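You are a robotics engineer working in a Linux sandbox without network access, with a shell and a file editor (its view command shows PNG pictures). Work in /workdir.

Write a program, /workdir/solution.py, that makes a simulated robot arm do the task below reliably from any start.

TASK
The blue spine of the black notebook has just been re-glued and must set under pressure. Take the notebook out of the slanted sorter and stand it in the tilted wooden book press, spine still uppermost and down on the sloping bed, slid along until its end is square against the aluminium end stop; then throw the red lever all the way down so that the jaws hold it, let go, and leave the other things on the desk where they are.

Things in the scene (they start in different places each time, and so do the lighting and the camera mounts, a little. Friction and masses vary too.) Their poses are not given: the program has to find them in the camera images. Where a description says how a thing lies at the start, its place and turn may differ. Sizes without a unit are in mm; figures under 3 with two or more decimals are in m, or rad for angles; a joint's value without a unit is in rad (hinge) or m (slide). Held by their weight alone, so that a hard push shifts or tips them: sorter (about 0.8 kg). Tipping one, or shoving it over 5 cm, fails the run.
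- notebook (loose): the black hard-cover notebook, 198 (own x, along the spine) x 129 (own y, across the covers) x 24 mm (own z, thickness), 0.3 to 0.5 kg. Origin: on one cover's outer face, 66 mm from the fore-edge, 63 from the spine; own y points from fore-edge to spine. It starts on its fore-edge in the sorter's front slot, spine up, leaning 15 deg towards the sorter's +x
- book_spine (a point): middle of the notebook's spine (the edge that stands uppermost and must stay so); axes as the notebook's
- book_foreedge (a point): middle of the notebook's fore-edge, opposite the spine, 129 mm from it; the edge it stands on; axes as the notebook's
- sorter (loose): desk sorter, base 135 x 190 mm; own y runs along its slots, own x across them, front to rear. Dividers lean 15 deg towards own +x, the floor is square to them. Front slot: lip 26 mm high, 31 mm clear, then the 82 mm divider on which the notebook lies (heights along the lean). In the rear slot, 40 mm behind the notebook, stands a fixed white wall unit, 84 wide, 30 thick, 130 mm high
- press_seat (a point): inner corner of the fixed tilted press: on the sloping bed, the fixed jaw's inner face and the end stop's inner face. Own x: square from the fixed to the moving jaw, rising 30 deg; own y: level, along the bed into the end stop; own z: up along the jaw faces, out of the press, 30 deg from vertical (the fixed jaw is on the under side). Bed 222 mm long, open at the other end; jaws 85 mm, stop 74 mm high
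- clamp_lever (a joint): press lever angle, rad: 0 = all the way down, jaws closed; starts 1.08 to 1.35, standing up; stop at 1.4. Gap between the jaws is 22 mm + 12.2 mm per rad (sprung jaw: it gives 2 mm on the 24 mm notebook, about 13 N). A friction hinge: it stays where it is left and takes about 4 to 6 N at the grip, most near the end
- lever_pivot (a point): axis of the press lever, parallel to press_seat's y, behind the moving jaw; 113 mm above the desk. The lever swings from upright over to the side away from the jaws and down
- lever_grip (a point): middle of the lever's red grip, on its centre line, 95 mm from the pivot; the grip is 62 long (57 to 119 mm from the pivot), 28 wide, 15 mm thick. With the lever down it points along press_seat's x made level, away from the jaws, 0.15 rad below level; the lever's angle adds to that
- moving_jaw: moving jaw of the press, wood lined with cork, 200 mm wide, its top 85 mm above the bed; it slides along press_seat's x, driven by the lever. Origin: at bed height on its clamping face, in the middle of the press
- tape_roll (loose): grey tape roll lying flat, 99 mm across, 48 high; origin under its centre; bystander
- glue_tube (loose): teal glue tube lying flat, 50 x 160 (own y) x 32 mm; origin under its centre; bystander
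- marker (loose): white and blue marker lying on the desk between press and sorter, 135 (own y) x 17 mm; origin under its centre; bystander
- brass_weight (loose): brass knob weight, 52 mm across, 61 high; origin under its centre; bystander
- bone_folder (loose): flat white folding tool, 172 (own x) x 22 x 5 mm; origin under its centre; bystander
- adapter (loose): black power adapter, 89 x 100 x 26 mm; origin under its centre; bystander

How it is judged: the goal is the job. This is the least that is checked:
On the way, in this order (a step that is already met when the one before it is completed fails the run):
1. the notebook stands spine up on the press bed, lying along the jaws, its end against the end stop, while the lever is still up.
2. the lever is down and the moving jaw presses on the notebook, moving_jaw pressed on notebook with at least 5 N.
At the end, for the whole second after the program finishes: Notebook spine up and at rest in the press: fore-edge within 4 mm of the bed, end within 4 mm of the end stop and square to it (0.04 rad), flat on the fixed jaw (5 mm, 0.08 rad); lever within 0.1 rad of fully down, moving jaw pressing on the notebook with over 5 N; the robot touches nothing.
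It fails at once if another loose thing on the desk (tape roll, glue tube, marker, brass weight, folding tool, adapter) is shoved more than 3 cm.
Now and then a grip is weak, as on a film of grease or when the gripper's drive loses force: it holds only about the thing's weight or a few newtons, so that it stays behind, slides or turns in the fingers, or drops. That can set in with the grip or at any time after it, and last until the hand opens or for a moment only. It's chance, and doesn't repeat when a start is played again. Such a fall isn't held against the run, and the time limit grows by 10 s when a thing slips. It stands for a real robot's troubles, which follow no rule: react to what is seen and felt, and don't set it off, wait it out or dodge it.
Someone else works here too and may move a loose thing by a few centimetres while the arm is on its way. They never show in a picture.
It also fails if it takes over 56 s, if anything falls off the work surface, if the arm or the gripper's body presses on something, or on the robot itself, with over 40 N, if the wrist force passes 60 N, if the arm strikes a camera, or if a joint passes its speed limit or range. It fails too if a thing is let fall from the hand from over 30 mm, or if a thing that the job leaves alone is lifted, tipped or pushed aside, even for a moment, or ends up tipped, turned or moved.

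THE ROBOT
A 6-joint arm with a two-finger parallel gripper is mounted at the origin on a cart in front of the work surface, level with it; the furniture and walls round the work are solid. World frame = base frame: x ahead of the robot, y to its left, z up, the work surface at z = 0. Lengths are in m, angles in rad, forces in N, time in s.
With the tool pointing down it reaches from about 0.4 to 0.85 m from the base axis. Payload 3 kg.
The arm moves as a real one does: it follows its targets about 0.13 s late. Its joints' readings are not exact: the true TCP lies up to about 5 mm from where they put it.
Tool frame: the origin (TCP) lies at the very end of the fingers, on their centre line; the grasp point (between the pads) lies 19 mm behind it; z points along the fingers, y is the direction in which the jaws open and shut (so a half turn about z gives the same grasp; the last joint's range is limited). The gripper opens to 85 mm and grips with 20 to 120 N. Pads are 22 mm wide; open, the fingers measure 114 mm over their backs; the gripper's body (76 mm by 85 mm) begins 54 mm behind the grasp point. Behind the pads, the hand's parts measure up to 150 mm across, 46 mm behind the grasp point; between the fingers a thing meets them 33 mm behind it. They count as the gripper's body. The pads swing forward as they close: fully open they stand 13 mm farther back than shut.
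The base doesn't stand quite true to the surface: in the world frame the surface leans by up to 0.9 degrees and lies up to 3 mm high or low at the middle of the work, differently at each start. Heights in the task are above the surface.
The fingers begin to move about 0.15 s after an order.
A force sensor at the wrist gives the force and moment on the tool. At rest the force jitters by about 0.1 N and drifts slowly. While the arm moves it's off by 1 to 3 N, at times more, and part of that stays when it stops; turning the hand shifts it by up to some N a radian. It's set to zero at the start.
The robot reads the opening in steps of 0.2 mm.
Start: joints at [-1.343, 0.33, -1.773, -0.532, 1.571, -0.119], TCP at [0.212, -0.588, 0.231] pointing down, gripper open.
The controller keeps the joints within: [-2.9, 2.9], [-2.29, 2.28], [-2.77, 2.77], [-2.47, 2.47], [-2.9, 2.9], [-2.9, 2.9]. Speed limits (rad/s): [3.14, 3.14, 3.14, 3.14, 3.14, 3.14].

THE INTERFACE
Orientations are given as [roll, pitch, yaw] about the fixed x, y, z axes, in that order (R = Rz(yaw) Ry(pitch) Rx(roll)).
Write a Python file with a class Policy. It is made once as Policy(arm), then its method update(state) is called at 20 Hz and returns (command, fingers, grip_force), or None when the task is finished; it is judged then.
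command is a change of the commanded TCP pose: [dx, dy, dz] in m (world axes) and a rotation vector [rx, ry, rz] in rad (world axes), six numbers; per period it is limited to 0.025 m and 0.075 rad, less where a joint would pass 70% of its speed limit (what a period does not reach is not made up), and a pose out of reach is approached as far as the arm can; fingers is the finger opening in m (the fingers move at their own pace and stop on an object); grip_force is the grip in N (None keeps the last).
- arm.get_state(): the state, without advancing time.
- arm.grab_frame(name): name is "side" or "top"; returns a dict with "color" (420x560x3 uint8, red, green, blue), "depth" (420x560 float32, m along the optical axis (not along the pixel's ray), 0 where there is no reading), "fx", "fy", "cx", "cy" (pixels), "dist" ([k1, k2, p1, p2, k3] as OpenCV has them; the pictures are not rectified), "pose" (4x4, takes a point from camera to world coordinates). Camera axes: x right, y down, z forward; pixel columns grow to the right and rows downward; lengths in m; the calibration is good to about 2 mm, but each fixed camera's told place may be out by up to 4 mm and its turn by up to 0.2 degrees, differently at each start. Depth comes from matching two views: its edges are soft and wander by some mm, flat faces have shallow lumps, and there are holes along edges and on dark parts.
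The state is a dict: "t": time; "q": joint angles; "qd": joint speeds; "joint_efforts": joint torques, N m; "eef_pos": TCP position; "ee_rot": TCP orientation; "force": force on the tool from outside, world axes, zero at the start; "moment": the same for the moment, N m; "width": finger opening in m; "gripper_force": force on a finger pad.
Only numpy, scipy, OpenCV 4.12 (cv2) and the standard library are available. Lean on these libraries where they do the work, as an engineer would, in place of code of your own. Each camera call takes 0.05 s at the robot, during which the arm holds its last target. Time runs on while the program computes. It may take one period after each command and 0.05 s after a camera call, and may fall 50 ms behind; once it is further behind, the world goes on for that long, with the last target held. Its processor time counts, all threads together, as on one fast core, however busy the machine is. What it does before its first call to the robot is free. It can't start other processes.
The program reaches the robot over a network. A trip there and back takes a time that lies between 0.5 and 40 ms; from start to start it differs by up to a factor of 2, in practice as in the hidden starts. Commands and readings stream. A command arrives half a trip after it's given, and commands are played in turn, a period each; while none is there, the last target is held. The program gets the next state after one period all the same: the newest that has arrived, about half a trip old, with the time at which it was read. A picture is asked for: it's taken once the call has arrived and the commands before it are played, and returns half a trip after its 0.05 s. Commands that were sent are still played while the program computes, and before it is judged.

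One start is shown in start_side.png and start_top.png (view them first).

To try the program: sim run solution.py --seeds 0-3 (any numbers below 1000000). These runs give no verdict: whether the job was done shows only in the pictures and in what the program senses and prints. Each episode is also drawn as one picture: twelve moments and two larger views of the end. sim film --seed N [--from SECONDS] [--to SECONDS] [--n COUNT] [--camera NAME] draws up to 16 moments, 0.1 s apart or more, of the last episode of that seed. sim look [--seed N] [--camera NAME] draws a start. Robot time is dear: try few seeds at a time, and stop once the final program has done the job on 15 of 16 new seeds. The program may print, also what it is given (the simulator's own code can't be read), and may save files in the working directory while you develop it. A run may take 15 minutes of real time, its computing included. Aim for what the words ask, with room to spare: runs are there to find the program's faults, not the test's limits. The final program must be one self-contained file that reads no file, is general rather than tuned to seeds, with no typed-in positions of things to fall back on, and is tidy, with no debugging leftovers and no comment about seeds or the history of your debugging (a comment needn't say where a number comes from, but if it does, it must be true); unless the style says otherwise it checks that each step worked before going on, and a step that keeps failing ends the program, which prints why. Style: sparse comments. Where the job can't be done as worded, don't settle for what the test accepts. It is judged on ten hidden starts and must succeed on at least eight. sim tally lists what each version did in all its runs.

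```bash
cd /workdir; ls -la; sim --help; nproc; python3 -c "import numpy,scipy,cv2;print(numpy.__version__,scipy.__version__,cv2.__version__)"; pip list 2>/dev/null
```

View /workdir/start_side.png

View /workdir/start_top.png

```text
total 664
drwxr-xr-x  3 agent agent   4096 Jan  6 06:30 .
drwxr-xr-x 23 root  root    4096 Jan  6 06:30 ..
drwxr-xr-x  2 agent agent   4096 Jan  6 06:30 pics
-rw-r--r--  1 agent agent 303338 Jan  1  1970 start_side.png
-rw-r--r--  1 agent agent 358747 Jan  1  1970 start_top.png
usage: sim [-h] {run,look,film,tally} ...

positional arguments:
  {run,look,film,tally}

options:
  -h, --help            show this help message and exit
4
2.3.5 1.16.1 4.12.0
```

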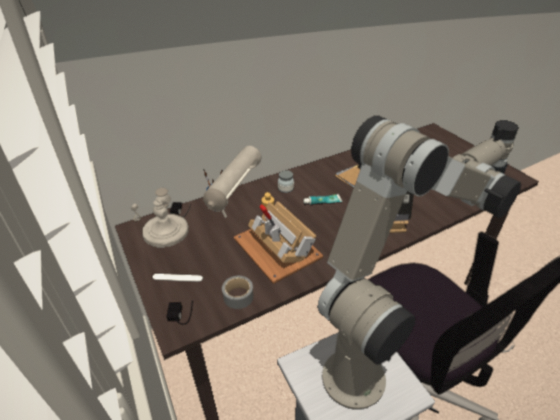

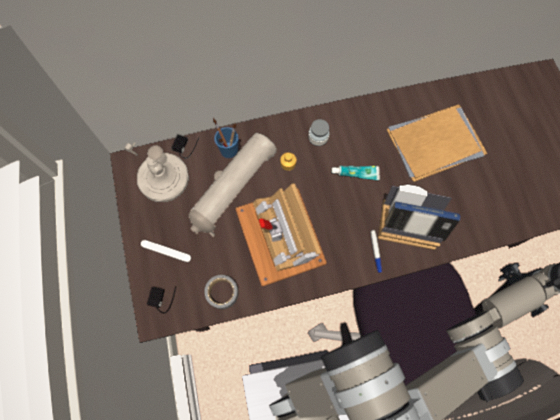

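```bash
cd /workdir; for c in run look film tally; do sim $c --help; done; ls pics; python3 -c "import matplotlib; print(matplotlib.__version__)"; sim tally
```

```text
usage: sim run [-h] [--seeds SEEDS] [--film] program

positional arguments:
  program

options:
  -h, --help     show this help message and exit
  --seeds SEEDS
  --film
usage: sim look [-h] [--seed SEED] [--camera CAMERA]

options:
  -h, --help       show this help message and exit
  --seed SEED
  --camera CAMERA
usage: sim film [-h] [--seed SEED] [--from START] [--to STOP] [--n N]
                [--camera CAMERA]

options:
  -h, --help       show this help message and exit
  --seed SEED
  --from START
  --to STOP
  --n N
  --camera CAMERA
usage: sim tally [-h] [program]

positional arguments:
  program

options:
  -h, --help  show this help message and exit
no runs yet
Traceback (most recent call last):
  File "<string>", line 1, in <module>
    import matplotlib; print(matplotlib.__version__)
    ^^^^^^^^^^^^^^^^^
ModuleNotFoundError: No module named 'matplotlib'
```

```bash
cd /workdir; mkdir -p dev data; cat > dev/grab.py <<'E'
import numpy as np, pickle, os, time
class Policy:
    def __init__(s, arm):
        s.arm=arm
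    def update(s, st):
        fr={n:[s.arm.grab_frame(n) for _ in range(3)] for n in ('top','side')}
        print(st, s.arm.get_state()['t'])
        k=len(os.listdir('/workdir/data'))
        pickle.dump((st,fr),open('/workdir/data/f%d_%d.pkl'%(k,os.getpid()),'wb'))
        return None
E
time sim run dev/grab.py --seeds 0; ls data pics
```

```text
seed 0: ran (1.78 s)
  peaks (forces smoothed over 0.04 s; joint_speed as a share of its limit): {'wrist_N': 0.02, 'joint_speed': 0.0}
  printed:
    {'t': 0.0, 'q': array([-1.3429682 ,  0.33037065, -1.77323648, -0.5316616 ,  1.57079986,
           -0.11906288]), 'qd': array([ 0.00179762, -0.00087008, -0.00328506, -0.00108533, -0.00262073,
            0.00017851]), 'joint_efforts': array([-1.06617355e-01, -4.91839221e+01,  2.31353635e+01, -5.66950054e+00,
           -3.27770893e-03,  8.17624204e-03]), 'eef_pos': array([ 0.21238844, -0.58756754,  0.23075771]), 'ee_rot': array([-3.14145264e+00,  1.14065168e-03, -1.22390524e+00]), 'force': array([0., 0., 0.]), 'moment': array([-2.87080981e-05, -4.03932112e-04,  2.44342735e-04]), 'gripper_force': 0.0, 'width': 0.08537700000000001} 0.4667
1 run
data:
f0_889.pkl

pics:

real	0m6.349s
user	0m0.027s
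sys	0m0.000s
```

```bash
cd /workdir; time sim run dev/grab.py --seeds 1-7 | grep seed; ls -la data pics . ; python3 -c "
import pickle,glob,numpy as np
np.set_printoptions(precision=4,suppress=True)
st,fr=pickle.load(open(glob.glob('data/f0*')[0],'rb'))
for n in fr:
  f=fr[n][0]
  print(n,{k:v for k,v in f.items() if k not in('color','depth')})
"
```

```text
seed 1: ran (1.75 s)
seed 2: ran (1.75 s)
seed 3: ran (1.76 s)
seed 4: ran (1.78 s)
seed 5: ran (1.7 s)
seed 6: ran (1.75 s)
seed 7: ran (1.77 s)
.:
total 672
drwxr-xr-x  5 agent agent   4096 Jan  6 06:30 .
drwxr-xr-x 23 root  root    4096 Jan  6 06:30 ..
drwxr-xr-x  2 agent agent   4096 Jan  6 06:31 data
drwxr-xr-x  2 agent agent   4096 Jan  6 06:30 dev
drwxr-xr-x  2 agent agent   4096 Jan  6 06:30 pics
-rw-r--r--  1 agent agent 303338 Jan  1  1970 start_side.png
-rw-r--r--  1 agent agent 358747 Jan  1  1970 start_top.png

data:
total 77224
drwxr-xr-x 2 agent agent    4096 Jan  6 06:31 .
drwxr-xr-x 5 agent agent    4096 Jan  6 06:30 ..
-rw-r--r-- 1 agent agent 9881499 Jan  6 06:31 f0_889.pkl
-rw-r--r-- 1 agent agent 9881499 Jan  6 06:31 f1_923.pkl
-rw-r--r-- 1 agent agent 9881499 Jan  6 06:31 f2_921.pkl
-rw-r--r-- 1 agent agent 9881499 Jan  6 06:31 f3_922.pkl
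-rw-r--r-- 1 agent agent 9881499 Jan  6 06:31 f4_924.pkl
-rw-r--r-- 1 agent agent 9881499 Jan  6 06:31 f5_953.pkl
-rw-r--r-- 1 agent agent 9881499 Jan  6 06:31 f6_956.pkl
-rw-r--r-- 1 agent agent 9881499 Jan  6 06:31 f7_959.pkl

pics:
total 8
drwxr-xr-x 2 agent agent 4096 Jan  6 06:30 .
drwxr-xr-x 5 agent agent 4096 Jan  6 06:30 ..
top {'fx': 453.70578280875094, 'fy': 453.70578280875094, 'cx': 278.80551413618963, 'cy': 209.2110014242085, 'dist': array([-0.145,  0.   ,  0.   ,  0.   ,  0.   ]), 'pose': array([[-0.1785, -0.9302,  0.3206,  0.1925],
       [-0.9839,  0.1707, -0.0524,  0.0395],
       [-0.006 , -0.3248, -0.9458,  1.3825],
       [ 0.    ,  0.    ,  0.    ,  1.    ]])}
side {'fx': 405.4506964117417, 'fy': 405.4506964117417, 'cx': 274.52900046505647, 'cy': 209.1734909598526, 'dist': array([-0.0641,  0.    ,  0.    ,  0.    ,  0.    ]), 'pose': array([[-0.4203, -0.5541,  0.7186, -0.4361],
       [-0.9071,  0.276 , -0.3178,  0.3975],
       [-0.0222, -0.7854, -0.6186,  1.0266],
       [ 0.    ,  0.    ,  0.    ,  1.    ]])}

real	0m13.122s
user	0m0.020s
sys	0m0.009s
```

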